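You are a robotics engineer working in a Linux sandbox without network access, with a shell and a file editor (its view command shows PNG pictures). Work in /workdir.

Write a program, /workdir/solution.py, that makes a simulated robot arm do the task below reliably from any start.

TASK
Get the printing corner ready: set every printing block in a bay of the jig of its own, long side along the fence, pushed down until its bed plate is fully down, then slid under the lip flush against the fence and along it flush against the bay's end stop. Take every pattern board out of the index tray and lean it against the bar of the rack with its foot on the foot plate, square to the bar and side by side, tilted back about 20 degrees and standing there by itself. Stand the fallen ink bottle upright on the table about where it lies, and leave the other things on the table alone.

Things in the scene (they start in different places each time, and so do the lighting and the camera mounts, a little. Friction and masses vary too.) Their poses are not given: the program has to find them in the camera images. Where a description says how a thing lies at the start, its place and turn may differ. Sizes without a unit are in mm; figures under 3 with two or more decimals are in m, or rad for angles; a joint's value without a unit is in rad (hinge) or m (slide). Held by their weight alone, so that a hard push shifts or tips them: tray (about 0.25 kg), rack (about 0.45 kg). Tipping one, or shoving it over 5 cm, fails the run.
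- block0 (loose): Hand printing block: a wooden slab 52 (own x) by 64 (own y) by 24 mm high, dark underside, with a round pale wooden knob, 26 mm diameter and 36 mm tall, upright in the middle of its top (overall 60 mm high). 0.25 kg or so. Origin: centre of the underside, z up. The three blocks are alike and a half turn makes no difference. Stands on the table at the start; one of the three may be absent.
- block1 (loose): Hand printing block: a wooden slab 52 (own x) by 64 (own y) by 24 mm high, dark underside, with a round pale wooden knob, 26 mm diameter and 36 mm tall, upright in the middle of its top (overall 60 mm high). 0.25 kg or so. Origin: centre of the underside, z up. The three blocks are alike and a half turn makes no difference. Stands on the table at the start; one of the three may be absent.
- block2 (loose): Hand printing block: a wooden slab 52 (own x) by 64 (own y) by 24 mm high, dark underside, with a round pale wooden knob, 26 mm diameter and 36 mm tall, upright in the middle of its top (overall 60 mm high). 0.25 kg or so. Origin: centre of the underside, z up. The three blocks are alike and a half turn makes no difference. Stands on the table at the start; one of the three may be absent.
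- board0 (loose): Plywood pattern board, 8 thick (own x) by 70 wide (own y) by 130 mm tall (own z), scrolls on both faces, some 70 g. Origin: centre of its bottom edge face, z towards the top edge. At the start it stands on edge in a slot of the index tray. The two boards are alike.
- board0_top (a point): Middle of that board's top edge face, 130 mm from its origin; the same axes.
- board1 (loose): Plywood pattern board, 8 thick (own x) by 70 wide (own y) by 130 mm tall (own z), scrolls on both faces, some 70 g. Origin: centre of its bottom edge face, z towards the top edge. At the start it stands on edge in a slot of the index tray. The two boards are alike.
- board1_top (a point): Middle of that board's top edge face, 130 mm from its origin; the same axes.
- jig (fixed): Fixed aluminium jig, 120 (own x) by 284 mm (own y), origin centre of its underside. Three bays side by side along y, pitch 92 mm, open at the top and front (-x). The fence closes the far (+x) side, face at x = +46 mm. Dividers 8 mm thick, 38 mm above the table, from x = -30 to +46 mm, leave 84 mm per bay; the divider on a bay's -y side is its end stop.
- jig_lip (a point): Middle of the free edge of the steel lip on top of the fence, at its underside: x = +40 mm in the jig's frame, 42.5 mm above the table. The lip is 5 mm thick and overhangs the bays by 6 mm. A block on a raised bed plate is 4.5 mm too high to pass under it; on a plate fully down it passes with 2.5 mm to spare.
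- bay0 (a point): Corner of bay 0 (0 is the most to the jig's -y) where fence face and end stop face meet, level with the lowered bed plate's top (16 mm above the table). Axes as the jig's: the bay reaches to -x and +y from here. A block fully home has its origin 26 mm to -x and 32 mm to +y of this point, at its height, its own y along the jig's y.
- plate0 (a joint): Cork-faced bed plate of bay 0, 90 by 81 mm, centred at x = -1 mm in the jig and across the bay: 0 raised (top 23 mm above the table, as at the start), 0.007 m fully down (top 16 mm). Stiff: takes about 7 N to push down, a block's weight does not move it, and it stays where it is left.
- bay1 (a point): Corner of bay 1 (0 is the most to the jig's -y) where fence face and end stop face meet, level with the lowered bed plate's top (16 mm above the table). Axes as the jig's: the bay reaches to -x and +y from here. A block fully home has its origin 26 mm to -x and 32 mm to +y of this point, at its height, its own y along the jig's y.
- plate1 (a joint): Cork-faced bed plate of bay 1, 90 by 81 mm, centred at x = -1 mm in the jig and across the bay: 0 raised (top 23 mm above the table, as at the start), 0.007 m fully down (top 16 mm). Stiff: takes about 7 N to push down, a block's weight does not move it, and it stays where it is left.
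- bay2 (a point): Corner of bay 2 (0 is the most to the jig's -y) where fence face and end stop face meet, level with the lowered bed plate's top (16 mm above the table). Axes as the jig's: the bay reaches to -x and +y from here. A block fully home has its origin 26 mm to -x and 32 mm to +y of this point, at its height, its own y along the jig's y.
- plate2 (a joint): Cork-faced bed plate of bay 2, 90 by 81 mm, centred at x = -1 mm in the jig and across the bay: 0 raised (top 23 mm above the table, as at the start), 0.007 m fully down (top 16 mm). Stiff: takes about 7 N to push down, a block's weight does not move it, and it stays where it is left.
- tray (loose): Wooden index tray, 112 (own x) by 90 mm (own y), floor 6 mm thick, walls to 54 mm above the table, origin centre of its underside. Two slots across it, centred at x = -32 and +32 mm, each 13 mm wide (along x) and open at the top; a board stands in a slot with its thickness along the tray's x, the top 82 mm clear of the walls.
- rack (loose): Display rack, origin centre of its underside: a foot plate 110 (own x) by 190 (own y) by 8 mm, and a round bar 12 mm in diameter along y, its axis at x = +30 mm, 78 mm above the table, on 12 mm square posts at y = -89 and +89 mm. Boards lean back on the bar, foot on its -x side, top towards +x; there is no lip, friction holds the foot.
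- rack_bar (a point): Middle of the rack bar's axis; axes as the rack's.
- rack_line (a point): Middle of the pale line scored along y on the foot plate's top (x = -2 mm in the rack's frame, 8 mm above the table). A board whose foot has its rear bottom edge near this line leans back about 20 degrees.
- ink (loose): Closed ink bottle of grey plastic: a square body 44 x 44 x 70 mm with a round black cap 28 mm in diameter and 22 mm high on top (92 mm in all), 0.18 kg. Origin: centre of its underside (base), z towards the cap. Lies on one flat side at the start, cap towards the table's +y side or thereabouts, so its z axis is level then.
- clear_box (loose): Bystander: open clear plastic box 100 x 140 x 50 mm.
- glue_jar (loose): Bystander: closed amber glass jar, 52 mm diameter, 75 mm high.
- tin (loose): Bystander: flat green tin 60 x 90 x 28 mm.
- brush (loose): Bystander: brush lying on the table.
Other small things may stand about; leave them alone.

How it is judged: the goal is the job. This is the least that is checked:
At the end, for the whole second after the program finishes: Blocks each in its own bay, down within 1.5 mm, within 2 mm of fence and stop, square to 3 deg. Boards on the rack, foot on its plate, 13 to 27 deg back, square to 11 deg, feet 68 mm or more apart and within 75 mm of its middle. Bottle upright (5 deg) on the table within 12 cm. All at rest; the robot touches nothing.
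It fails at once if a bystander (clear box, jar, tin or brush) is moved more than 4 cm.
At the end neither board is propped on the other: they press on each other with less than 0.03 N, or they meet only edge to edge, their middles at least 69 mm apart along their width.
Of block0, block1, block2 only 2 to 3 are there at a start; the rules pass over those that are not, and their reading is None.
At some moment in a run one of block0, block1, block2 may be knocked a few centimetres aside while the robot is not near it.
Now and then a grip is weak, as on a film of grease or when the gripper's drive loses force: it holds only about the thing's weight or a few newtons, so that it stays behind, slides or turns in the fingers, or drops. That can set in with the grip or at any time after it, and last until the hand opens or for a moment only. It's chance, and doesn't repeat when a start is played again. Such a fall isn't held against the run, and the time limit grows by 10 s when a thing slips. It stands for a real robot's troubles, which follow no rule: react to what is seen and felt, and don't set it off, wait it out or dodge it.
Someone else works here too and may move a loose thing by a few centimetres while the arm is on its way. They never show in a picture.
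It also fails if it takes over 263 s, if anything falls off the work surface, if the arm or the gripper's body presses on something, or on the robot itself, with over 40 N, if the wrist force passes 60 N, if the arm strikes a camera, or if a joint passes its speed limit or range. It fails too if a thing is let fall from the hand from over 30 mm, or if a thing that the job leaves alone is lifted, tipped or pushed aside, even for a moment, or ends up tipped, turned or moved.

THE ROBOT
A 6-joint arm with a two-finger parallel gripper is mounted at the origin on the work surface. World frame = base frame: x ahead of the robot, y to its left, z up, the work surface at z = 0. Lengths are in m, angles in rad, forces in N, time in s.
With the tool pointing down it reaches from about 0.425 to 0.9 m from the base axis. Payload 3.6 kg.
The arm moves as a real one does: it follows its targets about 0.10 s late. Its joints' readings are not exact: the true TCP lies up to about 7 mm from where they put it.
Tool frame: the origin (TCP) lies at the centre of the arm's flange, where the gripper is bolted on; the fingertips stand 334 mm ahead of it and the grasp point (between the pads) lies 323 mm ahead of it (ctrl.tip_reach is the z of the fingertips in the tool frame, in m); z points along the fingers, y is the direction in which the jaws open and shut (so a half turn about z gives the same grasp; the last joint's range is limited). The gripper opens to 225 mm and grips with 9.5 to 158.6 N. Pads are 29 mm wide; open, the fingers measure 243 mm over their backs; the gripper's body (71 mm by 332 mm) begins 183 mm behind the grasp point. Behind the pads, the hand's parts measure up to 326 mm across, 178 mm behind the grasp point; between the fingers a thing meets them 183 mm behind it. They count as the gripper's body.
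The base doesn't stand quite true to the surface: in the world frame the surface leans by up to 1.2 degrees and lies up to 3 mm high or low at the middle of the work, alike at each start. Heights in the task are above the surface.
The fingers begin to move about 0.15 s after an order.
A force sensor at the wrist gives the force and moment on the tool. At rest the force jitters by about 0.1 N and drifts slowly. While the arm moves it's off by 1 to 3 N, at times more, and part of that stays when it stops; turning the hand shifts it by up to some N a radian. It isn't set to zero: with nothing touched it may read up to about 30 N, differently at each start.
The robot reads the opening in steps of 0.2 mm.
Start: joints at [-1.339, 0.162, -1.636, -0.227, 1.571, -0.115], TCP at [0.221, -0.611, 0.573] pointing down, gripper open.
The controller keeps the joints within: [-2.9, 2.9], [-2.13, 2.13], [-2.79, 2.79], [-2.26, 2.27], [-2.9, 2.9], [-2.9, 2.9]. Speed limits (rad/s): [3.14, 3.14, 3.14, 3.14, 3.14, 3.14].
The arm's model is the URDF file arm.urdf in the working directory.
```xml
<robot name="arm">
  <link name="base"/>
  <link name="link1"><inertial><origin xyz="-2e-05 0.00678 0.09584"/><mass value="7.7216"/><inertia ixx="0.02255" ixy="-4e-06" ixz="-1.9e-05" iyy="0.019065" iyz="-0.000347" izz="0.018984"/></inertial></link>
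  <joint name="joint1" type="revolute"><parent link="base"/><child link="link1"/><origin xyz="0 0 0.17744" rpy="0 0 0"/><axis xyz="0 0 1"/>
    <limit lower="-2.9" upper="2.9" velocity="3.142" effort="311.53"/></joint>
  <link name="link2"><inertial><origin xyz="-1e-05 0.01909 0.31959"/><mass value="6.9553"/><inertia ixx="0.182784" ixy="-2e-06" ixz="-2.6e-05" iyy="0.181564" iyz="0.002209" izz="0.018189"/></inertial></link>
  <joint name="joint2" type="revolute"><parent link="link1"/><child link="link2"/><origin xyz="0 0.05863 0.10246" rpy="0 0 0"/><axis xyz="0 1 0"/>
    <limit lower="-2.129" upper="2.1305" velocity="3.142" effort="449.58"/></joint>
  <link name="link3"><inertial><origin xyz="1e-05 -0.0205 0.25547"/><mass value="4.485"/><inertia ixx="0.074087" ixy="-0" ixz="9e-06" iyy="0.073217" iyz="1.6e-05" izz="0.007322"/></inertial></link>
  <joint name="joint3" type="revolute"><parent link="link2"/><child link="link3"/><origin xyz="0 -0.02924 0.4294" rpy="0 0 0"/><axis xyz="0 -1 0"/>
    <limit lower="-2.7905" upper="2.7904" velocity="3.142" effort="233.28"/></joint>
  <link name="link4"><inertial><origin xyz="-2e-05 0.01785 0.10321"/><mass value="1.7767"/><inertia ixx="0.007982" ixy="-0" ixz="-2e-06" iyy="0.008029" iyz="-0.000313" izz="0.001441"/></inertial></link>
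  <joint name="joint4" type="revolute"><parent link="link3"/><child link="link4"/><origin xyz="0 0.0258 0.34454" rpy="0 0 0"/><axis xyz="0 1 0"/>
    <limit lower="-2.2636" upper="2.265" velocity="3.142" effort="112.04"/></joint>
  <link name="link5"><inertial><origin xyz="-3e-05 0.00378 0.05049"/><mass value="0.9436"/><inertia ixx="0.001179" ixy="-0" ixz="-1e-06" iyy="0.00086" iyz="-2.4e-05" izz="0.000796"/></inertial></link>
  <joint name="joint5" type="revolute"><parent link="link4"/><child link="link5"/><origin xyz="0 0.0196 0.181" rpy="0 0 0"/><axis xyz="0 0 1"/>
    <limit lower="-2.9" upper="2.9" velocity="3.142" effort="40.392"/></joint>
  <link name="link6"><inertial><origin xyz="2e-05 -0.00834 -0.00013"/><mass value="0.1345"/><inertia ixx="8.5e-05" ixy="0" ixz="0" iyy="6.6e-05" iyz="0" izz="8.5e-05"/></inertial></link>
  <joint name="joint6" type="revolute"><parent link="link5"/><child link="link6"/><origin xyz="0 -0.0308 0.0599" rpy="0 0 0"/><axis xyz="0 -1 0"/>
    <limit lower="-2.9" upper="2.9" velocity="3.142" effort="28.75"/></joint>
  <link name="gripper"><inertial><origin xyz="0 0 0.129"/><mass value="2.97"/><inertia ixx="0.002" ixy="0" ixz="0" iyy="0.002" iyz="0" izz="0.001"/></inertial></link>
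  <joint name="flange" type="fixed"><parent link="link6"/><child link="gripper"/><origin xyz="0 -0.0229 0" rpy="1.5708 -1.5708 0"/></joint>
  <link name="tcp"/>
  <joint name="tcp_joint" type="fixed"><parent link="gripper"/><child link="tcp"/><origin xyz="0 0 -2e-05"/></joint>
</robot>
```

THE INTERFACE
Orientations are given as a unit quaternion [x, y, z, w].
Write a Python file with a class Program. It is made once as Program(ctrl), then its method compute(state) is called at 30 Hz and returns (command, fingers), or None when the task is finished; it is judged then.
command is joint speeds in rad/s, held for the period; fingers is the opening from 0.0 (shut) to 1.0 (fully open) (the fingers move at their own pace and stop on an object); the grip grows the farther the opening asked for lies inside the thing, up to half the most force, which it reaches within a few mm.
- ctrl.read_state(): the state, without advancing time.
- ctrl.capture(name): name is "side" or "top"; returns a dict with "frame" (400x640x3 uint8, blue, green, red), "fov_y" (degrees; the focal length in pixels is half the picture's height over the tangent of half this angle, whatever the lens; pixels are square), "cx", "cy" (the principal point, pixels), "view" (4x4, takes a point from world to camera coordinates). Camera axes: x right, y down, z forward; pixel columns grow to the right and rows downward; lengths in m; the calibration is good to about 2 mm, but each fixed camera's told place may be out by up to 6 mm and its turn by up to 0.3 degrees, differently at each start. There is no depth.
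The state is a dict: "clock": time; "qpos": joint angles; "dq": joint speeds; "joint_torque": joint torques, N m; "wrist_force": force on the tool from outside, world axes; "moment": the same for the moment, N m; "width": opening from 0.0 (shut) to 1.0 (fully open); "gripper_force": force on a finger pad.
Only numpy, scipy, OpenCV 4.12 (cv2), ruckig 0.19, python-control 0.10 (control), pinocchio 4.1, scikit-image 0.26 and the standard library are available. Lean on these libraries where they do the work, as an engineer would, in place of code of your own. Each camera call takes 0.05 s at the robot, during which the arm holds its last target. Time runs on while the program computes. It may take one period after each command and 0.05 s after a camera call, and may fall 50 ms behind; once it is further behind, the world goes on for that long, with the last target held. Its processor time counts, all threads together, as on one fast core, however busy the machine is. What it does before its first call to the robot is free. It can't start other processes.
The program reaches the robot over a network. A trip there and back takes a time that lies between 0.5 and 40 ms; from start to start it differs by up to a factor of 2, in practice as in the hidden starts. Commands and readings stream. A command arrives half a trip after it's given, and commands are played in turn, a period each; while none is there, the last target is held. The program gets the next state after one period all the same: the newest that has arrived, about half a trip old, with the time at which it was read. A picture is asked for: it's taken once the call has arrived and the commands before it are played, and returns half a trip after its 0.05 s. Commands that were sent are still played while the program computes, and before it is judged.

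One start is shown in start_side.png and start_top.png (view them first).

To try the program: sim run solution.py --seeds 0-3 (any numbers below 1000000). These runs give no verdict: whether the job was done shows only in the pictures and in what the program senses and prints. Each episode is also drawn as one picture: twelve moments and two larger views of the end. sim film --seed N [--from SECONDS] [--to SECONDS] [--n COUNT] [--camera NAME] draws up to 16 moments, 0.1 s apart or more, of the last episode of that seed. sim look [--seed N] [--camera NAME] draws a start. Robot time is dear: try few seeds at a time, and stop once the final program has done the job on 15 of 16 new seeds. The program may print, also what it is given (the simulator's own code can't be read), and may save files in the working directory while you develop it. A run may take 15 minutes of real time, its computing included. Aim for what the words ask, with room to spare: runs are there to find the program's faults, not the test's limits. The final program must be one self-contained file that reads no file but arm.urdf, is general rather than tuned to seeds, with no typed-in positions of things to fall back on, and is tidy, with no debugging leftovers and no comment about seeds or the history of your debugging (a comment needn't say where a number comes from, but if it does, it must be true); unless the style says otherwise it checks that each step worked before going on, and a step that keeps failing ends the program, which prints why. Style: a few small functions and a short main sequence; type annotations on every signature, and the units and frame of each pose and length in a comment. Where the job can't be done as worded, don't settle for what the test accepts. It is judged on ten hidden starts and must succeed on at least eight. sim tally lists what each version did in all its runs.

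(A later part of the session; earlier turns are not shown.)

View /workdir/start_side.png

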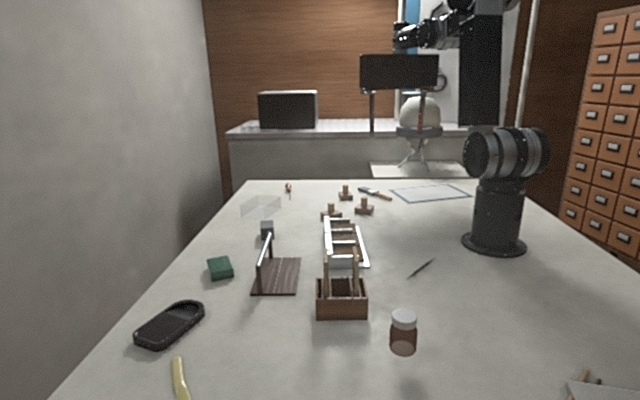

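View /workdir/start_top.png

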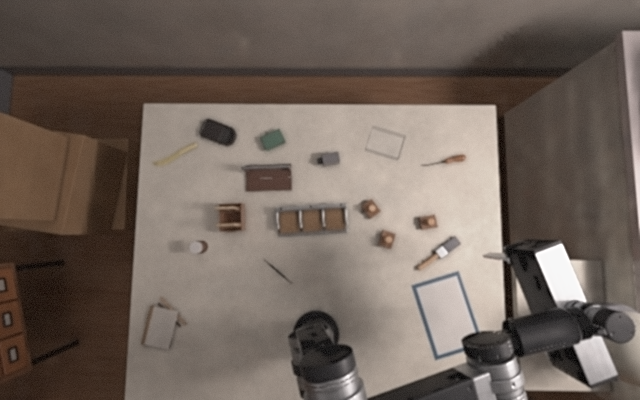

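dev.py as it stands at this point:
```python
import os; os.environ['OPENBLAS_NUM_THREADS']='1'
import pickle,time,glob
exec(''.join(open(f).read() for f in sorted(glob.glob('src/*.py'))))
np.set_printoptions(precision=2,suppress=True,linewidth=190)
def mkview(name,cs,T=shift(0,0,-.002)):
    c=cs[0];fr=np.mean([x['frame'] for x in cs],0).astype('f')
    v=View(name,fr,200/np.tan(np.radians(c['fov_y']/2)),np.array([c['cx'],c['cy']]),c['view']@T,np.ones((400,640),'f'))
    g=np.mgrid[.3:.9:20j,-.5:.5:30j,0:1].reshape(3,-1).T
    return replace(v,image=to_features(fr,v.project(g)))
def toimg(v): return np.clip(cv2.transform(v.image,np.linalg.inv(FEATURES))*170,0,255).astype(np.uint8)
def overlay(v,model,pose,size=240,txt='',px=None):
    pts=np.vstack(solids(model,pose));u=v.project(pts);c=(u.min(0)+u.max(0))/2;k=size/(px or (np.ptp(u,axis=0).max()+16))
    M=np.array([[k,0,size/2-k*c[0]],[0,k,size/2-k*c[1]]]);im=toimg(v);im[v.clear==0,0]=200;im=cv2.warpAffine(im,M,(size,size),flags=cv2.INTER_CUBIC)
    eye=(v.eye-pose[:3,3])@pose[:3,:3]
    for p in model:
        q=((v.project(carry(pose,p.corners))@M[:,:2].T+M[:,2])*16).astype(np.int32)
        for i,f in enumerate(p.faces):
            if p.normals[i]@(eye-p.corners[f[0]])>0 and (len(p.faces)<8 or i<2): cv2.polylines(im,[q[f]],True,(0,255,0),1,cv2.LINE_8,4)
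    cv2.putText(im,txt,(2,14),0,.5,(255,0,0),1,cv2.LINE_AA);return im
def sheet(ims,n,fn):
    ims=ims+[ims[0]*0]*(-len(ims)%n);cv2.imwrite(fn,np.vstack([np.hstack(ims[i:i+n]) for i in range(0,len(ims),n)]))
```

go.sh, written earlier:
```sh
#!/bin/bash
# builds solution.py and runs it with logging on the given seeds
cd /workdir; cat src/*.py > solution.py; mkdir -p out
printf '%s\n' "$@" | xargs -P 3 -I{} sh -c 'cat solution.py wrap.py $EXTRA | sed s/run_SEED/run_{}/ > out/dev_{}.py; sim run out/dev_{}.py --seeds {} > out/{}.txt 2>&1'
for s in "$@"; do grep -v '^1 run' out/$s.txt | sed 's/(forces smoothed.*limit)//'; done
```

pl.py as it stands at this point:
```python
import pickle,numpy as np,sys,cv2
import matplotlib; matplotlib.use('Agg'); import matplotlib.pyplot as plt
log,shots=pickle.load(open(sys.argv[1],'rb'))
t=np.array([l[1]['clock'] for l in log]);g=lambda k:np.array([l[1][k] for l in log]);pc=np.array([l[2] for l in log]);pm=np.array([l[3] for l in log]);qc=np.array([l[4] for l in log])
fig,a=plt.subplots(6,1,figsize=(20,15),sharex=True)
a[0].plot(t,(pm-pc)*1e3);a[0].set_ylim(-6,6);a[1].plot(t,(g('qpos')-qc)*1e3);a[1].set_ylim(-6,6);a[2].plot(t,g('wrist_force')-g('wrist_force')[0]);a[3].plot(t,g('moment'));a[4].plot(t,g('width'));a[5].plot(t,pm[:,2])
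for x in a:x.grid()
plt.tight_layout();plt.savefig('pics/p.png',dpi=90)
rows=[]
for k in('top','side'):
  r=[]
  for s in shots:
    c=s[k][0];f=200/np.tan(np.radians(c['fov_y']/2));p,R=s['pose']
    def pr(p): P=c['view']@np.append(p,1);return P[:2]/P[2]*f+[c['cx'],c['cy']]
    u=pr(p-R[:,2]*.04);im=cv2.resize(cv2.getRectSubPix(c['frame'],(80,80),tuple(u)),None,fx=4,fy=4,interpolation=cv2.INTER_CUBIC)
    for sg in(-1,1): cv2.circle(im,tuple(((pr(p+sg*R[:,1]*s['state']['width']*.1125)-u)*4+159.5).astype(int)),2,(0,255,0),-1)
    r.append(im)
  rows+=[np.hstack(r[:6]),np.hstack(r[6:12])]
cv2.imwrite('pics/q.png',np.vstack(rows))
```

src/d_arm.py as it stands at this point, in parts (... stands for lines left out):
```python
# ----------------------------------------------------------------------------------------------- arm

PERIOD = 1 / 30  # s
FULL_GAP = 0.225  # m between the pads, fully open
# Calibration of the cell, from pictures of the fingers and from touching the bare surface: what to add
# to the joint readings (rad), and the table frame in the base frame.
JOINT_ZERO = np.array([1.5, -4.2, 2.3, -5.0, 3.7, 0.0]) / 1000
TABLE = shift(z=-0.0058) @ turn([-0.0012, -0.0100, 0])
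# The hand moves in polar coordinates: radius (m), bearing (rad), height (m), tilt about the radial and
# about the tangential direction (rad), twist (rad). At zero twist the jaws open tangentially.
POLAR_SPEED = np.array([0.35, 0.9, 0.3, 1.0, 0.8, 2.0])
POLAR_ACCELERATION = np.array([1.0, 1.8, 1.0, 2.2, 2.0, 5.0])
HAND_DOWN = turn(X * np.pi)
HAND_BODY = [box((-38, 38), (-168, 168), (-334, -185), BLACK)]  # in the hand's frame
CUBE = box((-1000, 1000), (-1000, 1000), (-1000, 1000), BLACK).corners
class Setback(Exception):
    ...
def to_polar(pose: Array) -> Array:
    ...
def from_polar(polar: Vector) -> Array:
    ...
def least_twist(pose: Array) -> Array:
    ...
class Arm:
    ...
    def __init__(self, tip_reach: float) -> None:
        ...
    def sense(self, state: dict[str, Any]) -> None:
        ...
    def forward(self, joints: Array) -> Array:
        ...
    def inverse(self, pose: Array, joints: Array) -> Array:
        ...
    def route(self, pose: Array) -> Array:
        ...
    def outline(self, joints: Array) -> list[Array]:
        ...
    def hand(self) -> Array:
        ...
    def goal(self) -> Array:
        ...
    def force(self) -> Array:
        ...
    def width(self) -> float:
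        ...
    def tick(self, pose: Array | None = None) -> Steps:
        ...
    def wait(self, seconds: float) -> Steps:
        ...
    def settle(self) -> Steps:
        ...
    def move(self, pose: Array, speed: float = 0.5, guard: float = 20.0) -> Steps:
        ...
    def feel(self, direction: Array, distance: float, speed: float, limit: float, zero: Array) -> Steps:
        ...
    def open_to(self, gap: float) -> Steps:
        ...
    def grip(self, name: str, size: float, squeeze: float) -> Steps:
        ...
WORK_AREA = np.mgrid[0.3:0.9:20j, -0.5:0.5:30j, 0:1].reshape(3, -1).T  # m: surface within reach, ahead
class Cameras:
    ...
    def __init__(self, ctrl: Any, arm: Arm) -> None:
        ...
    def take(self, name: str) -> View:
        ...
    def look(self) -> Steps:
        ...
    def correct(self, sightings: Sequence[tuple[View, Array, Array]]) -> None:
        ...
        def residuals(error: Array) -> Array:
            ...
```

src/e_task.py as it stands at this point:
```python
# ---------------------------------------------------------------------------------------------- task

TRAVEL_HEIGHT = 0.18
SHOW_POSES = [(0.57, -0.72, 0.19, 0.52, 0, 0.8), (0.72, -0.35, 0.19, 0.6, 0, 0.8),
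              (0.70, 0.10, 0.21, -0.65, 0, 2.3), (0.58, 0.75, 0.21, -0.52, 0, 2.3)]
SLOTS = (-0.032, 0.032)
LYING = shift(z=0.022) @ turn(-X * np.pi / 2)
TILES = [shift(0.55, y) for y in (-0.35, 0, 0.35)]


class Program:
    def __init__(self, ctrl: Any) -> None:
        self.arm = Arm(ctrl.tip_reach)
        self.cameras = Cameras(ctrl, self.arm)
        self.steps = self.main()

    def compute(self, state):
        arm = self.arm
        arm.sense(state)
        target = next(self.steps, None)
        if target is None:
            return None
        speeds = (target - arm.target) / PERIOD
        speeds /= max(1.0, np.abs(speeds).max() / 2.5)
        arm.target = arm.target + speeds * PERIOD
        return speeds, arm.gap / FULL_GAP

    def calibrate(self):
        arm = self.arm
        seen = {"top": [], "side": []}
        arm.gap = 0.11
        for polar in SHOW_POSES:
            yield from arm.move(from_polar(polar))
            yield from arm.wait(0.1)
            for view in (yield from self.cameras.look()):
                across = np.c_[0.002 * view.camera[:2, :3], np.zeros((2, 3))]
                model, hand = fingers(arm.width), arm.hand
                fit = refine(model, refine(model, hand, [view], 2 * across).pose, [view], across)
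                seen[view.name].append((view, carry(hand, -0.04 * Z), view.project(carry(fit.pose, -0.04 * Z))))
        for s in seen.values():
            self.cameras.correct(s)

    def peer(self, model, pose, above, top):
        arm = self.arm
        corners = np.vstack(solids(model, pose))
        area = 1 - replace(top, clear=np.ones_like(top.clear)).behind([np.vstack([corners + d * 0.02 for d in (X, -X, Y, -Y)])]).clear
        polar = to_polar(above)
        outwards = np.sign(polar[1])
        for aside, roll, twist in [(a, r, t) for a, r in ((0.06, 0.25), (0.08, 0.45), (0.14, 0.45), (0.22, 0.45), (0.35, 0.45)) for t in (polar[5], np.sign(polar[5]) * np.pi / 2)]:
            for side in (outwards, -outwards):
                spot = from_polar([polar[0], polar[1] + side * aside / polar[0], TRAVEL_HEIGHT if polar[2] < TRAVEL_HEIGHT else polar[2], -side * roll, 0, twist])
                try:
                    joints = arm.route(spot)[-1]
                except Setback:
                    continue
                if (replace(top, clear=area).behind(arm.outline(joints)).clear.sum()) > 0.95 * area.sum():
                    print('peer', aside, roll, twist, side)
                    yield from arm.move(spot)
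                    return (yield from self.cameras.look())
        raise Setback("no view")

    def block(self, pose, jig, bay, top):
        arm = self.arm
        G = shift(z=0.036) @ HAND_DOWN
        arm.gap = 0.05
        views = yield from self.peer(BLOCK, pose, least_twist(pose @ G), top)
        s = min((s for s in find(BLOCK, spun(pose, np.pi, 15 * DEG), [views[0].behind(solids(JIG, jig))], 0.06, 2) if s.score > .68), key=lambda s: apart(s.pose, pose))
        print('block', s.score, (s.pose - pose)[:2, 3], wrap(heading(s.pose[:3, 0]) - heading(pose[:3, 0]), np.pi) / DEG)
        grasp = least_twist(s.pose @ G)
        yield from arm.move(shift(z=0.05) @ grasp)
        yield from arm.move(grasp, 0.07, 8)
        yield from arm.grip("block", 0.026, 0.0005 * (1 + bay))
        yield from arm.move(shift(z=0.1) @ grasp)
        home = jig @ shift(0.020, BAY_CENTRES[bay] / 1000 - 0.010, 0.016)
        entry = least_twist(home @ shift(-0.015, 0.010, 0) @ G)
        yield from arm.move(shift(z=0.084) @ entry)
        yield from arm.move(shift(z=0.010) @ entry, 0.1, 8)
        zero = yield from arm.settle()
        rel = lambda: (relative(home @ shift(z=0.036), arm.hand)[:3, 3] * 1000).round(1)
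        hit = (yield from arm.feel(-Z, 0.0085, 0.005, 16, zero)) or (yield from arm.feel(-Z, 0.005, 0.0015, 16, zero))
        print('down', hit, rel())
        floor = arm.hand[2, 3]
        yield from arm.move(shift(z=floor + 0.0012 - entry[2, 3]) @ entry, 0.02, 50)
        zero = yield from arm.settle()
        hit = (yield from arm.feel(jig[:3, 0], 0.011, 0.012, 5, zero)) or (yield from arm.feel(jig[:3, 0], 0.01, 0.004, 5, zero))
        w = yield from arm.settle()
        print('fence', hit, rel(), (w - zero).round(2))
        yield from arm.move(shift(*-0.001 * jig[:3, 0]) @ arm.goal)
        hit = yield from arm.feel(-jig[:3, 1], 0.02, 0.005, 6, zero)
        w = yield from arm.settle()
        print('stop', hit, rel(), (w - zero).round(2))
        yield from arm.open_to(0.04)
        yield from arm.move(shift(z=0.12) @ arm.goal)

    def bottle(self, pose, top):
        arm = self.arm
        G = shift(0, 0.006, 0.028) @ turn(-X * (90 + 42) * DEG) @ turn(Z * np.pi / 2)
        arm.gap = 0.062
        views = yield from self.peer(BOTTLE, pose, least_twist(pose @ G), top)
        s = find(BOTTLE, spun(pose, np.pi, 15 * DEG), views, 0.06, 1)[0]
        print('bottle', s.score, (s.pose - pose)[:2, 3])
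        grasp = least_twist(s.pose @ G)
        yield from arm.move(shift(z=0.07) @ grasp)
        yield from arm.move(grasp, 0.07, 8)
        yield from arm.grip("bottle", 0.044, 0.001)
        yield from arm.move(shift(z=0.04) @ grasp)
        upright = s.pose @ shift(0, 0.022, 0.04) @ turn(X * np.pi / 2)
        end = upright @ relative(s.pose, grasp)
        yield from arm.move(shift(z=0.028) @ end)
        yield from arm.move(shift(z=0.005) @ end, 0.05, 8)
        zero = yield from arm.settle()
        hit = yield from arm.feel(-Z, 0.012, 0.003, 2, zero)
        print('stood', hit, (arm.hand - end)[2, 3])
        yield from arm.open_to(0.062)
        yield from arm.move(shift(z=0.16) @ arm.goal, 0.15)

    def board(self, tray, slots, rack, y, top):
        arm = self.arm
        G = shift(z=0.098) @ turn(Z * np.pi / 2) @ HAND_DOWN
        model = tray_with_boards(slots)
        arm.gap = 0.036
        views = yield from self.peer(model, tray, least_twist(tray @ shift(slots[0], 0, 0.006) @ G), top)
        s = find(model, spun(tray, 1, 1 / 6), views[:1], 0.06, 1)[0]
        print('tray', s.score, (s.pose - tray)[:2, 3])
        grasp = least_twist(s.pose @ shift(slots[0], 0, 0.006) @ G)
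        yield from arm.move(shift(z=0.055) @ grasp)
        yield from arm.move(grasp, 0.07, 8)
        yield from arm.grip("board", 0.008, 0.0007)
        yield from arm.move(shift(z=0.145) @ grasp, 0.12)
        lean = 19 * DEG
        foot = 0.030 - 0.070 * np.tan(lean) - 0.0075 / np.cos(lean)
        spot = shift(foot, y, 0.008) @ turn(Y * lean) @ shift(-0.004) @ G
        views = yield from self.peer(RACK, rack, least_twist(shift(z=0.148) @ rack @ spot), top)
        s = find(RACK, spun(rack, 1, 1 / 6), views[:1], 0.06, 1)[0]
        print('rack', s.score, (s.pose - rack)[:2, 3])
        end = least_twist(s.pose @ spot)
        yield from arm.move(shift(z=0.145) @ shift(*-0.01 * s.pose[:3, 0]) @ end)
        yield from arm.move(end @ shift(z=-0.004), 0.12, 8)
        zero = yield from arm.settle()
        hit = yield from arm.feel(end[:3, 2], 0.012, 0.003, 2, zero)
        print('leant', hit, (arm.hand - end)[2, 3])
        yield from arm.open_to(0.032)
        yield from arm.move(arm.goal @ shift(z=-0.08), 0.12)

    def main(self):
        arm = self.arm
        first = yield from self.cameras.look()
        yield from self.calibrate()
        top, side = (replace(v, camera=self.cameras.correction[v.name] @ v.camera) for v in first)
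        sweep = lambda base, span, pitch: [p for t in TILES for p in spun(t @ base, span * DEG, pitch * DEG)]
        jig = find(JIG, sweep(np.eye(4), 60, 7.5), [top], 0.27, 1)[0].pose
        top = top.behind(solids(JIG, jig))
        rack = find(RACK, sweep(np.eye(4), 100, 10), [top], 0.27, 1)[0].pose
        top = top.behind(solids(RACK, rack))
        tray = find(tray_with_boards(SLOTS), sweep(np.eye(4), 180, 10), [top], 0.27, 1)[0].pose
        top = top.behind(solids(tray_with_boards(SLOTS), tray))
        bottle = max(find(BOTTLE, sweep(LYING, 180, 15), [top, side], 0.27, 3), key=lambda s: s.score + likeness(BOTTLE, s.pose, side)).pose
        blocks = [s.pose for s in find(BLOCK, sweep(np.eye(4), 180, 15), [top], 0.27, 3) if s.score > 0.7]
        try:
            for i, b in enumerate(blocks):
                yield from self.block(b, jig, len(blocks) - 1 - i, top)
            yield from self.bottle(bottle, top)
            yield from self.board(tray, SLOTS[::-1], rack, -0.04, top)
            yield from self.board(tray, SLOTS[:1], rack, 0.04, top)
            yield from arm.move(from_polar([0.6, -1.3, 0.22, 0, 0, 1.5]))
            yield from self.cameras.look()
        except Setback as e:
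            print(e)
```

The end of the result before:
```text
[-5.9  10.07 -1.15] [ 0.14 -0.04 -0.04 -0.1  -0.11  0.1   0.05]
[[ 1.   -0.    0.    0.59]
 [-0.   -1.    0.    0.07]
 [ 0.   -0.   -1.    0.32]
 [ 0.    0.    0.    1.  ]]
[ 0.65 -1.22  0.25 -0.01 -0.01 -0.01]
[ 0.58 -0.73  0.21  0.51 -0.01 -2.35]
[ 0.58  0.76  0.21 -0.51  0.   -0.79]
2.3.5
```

```bash
cd /workdir; sed -i 's/z=-0.0058) @ turn(\[-0.0012, -0.0100, 0\])/z=-0.0059) @ turn([-0.00115, -0.01007, 0])/' src/d_arm.py; sed -i 's/(0.70, 0.10, 0.21, -0.65, 0, 2.3), (0.58, 0.75, 0.21, -0.52, 0, 2.3)/(0.70, 0.15, 0.21, -0.65, 0, -1.1), (0.58, 0.75, 0.21, -0.52, 0, -1.1)/; s/0, 0.8)/0, 1.1)/g' src/e_task.py; time ./go.sh 3
cat > plot.py <<'E'
from dev import *
import sys
def load(s):
    f=open(f'data/run_{s}.pkl','rb');L=[]
    while 1:
        try:L.append(pickle.load(f))
        except Exception: return [x for x in L if x[0]=='st'],[x for x in L if x[0]=='shot']
def view_of(x):
    a=Arm(.3341);a.sense(x[3])
    class C:
        def capture(s,n): return x[2]
    c=Cameras(C(),a);c.correction[x[1]]=x[4];return c.take(x[1])
if __name__=='__main__':
    import matplotlib; matplotlib.use('Agg'); import matplotlib.pyplot as plt
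    L,S=load(sys.argv[1]);t0,t1=map(float,sys.argv[2:4]);L=[l for l in L if t0<=l[1]['clock']<=t1];A=Arm(.3341)
    g=lambda k:np.array([l[1][k] for l in L]);t=g('clock');pm=np.array([A.forward(q)[:3,3] for q in g('qpos')]);pc=np.array([A.forward(l[2])[:3,3] for l in L])
    fig,a=plt.subplots(6,1,figsize=(18,13),sharex=True)
    a[0].plot(t,(pm-pc)*1e3);a[0].set_ylim(-4,4);a[1].plot(t,g('wrist_force')-g('wrist_force')[0]);a[2].plot(t,g('moment')[:,2]);a[3].plot(t,g('width')*225,t,[l[3]*1e3 for l in L]);a[4].plot(t,g('gripper_force'));a[5].plot(t,pm[:,2]*1e3)
    for x,n in zip(a,'err F Mz width grip z'.split()):x.grid();x.set_ylabel(n)
    plt.tight_layout();plt.savefig('pics/p.png',dpi=80)
E
python plot.py 3 10 200
```

View /workdir/pics/p.png

```text
seed 3: ran (106.41 s, 1.18 s of it while the program computed)
  peaks : {'wrist_N': 31.63, 'joint_speed': 0.69}; upsets: ['block0 was moved 25 mm at 1.0 s', 'block2 knocked at 32.7 s']
  printed:
    [7.8] top [ 0.27 -0.13 -1.35  0.19  0.6  -1.07] [-0.2  0.  -0.2  0.3  0.4 -0.3  0.  -0. ]
    [7.8] side [ 0.6   0.08 -0.83  1.43 -0.08 -0.2 ] [-0.1  0.1  0.1  0.3  0.2 -0.2 -0.2 -0.1]
    [7.8] peer 0.06 0.25 -1.0070530462925618 -1.0
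    [11.7] block 0.8533221427180216 [-0.0127  0.0212] -1.3469783514784184
    [14.2] block 0.025250711553855734 35.99317789077759
    [21.2] down True [-14.3   9.9   0.3]
    [25.0] fence True [ 0.9 11.3  0.1] [-8.29 -0.72  9.33 -0.25  2.89  0.04]
    [26.3] stop True [ 1.2 11.   0.2] [-10.14   6.97   9.81   2.36   3.53   0.25]
    [27.6] peer 0.06 0.25 1.4911294181624748 -1.0
    [29.6] block 0.8214930297642173 [ 0.0001 -0.0002] -1.0202566256086758
    [32.1] block 0.025495864093213555 22.546046376228333
    [38.7] down True [-14.3  10.    0.3]
    [42.7] fence True [2.  8.8 0.1] [-9.46  1.21 10.36  0.41  3.21  0.04]
    [44.1] stop True [2.1 8.6 0.1] [-11.21   6.81  10.6    2.4    3.82   0.1 ]
    [45.4] peer 0.06 0.25 1.2302124728169266 -1.0
    [47.0] block 0.8817436418376235 [-0.0213  0.0693] 0.9090638605266678
    [49.5] block 0.025741016632571376 10.030278414487839
    [55.8] down True [-14.3   9.8   0.3]
    [60.2] fence False [ 3.3  9.  -0.2] [-4.37 -2.19  1.97 -0.81  1.5   0.  ]
    [63.1] stop True [ 3.1  2.1 -0.1] [ 2.64  7.16 -3.15  2.4  -0.93  0.07]
    [64.4] peer 0.06 0.25 1.4226383882364695 -1.0
    [65.9] bottle 0.8069907009962647 [-0.0003  0.    ]
    [69.3] bottle 0.04437260962376589 59.66375928825073
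    [73.5] stood True 0.004472724009898201
    [75.4] peer 0.06 0.25 0.82715386457306 1.0
    [77.3] tray 0.8460067153795937 [0.0003 0.0005]
    [79.9] board 0.007844881259450324 26.1360365152359
    [81.4] peer 0.06 0.25 1.2117864583984241 1.0
    [82.6] rack 0.8692935021424149 [-0.0016  0.0002]
    [87.3] leant True -0.000615869384100326
    [88.8] peer 0.06 0.25 0.7311672380395753 1.0
    [90.3] tray 0.8646184985012008 [-0.0028  0.0004]
    [92.9] board 0.007844881259450324 26.131443679332733
    [94.3] peer 0.06 0.25 1.1056100135176434 1.0
    [95.8] rack 0.8095454680392005 [-0.0007  0.0009]
    [100.4] leant True -0.0005925378748023735
seed 3 drawn, picture: /workdir/pics/film_35_3.png

real	0m58.013s
user	0m0.040s
sys	0m0.007s
```

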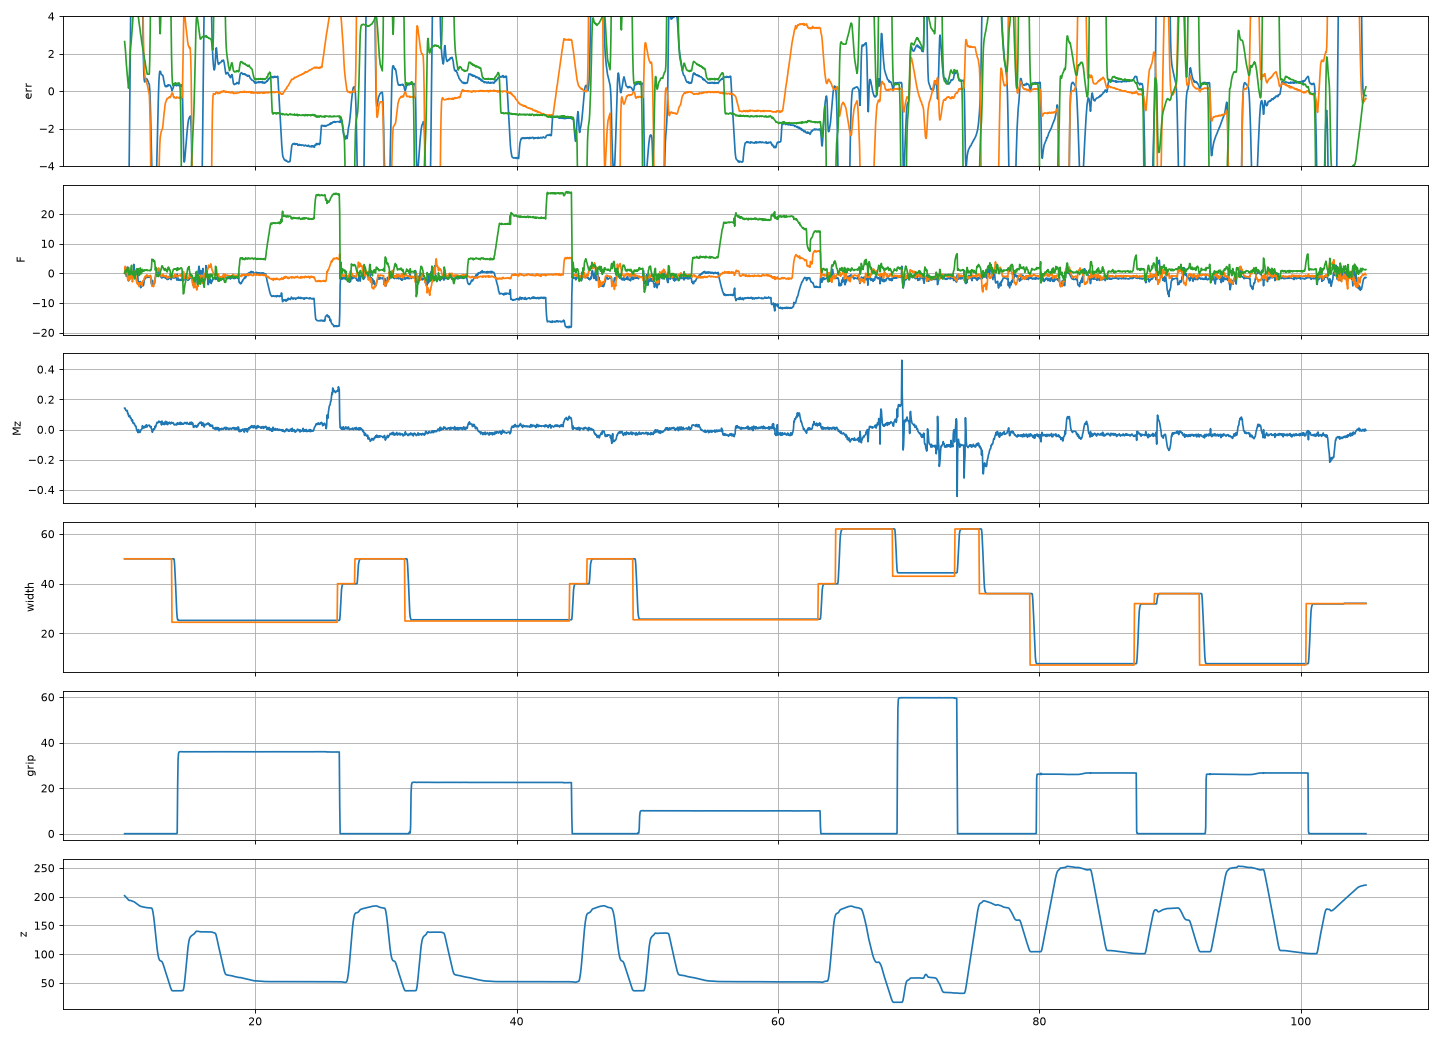

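```bash
cd /workdir; cat > end.py <<'E'
from plot import *
rows=[]
for s in sys.argv[1:]:
    L,S=load(s);t=[x for x in S if x[1]=='top'][-1][2]['frame'];d=[x for x in S if x[1]=='side'][-1][2]['frame']
    k=3.3 if len(sys.argv)<5 else 1.7
    im=cv2.resize(np.hstack([t[110:290,170:460],d[165:345,180:470]]),None,fx=k,fy=k,interpolation=cv2.INTER_CUBIC);cv2.putText(im,s,(5,25),0,.8,(0,255,0),2);rows.append(im)
sheet(rows,1 if len(rows)<4 else 2,'pics/e.png')
E
python end.py 3; python plot.py 3 66 76; python - <<'E'
from plot import *
L,S=load(3);ims=[]
for x in S[2:26:2]:
    v=view_of(x);im=toimg(v);im[v.clear==0,0]=200;ims.append(im)
sheet(ims,3,'pics/q.png')
E
```

View /workdir/pics/e.png

View /workdir/pics/q.png

View /workdir/pics/p.png

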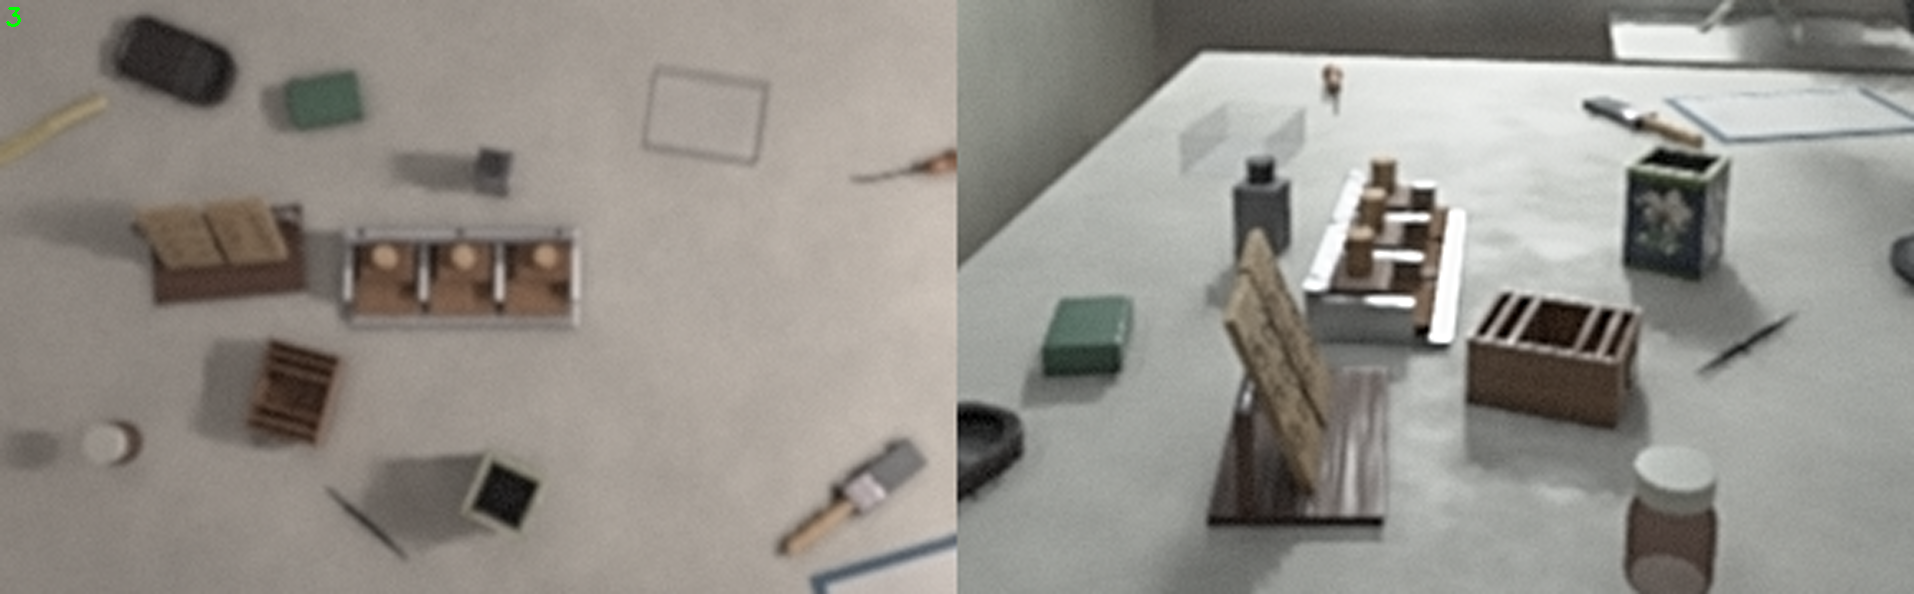

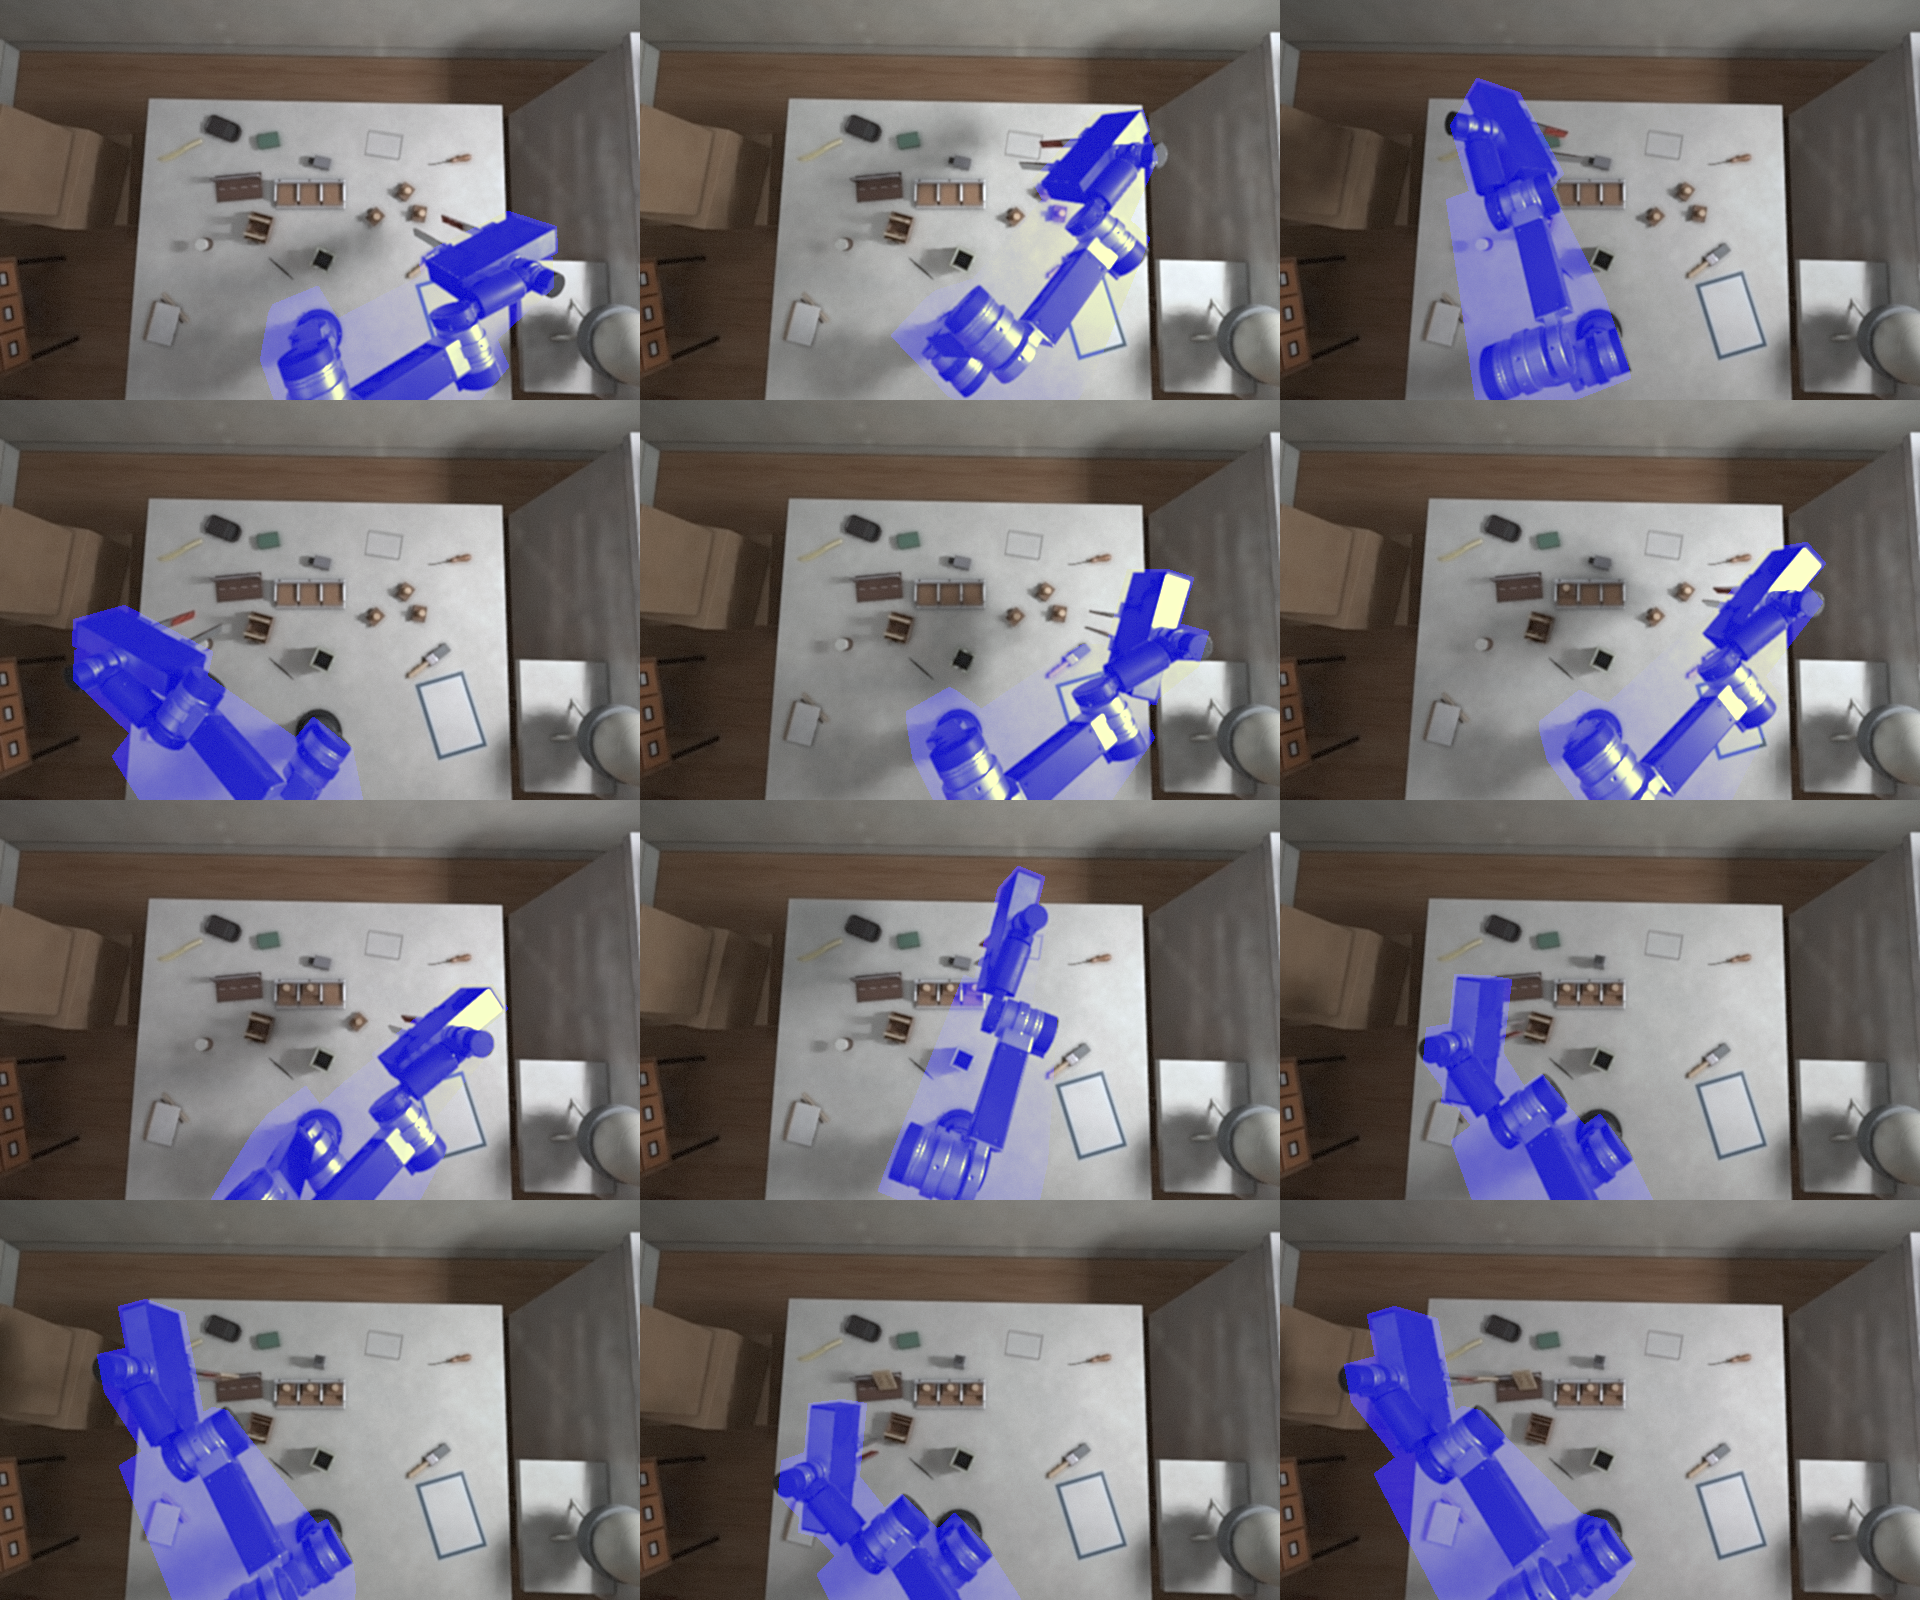

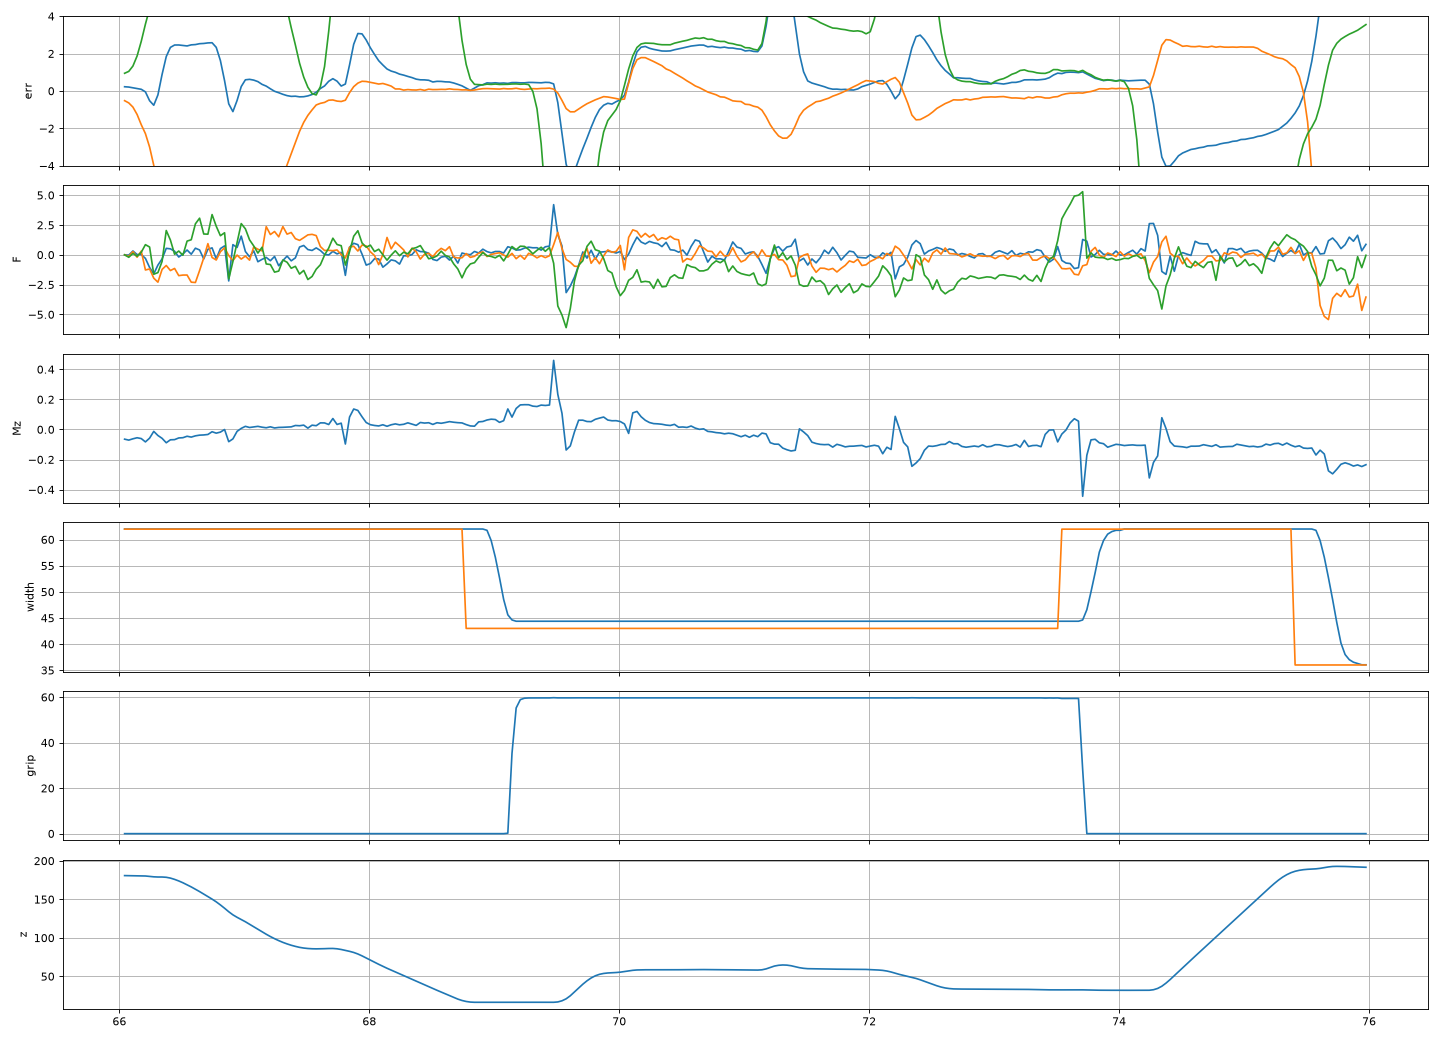

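```bash
cd /workdir; cat > lag.py <<'E'
from plot import *
import matplotlib; matplotlib.use('Agg'); import matplotlib.pyplot as plt
L,S=load(sys.argv[1]);q=np.array([l[1]['qpos'] for l in L]);c=np.array([l[2] for l in L]);t=np.array([l[1]['clock'] for l in L]);dq=np.array([l[1]['dq'] for l in L])
fig,a=plt.subplots(3,6,figsize=(22,12))
ok=np.convolve(np.r_[0,np.diff(t)]>.05,np.ones(21),'same')==0
for j in range(6):
    best=min((np.abs((q[:,j]-np.interp(t-d,t,c[:,j]))[ok]).mean(),d) for d in np.arange(.08,.25,.002));print(j,best)
    e=(q[:,j]-np.interp(t-.16,t,c[:,j]))*1e3;v=np.interp(t-.16,t,np.gradient(c[:,j],t))
    a[0,j].plot(v[ok],e[ok],'.',ms=2);a[1,j].plot(v[ok],e[ok],'.',ms=2);a[1,j].set_xlim(-.05,.05);a[1,j].set_ylim(-8,8)
    m=(t>19)&(t<26.5);a[2,j].plot(t[m],q[m,j]*1e3,t[m],c[m,j]*1e3)
for x in a.flat:x.grid()
plt.tight_layout();plt.savefig('pics/p.png',dpi=80)
E
python lag.py 3
```

View /workdir/pics/p.png

```text
0 (np.float64(0.00140186466321179), np.float64(0.13200000000000006))
1 (np.float64(0.001867477363200511), np.float64(0.14000000000000007))
2 (np.float64(0.003662691699817932), np.float64(0.14400000000000007))
3 (np.float64(0.0033979104207358586), np.float64(0.13800000000000007))
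4 (np.float64(0.0010307371751858297), np.float64(0.13600000000000007))
5 (np.float64(0.0018252664283202609), np.float64(0.13200000000000006))
```

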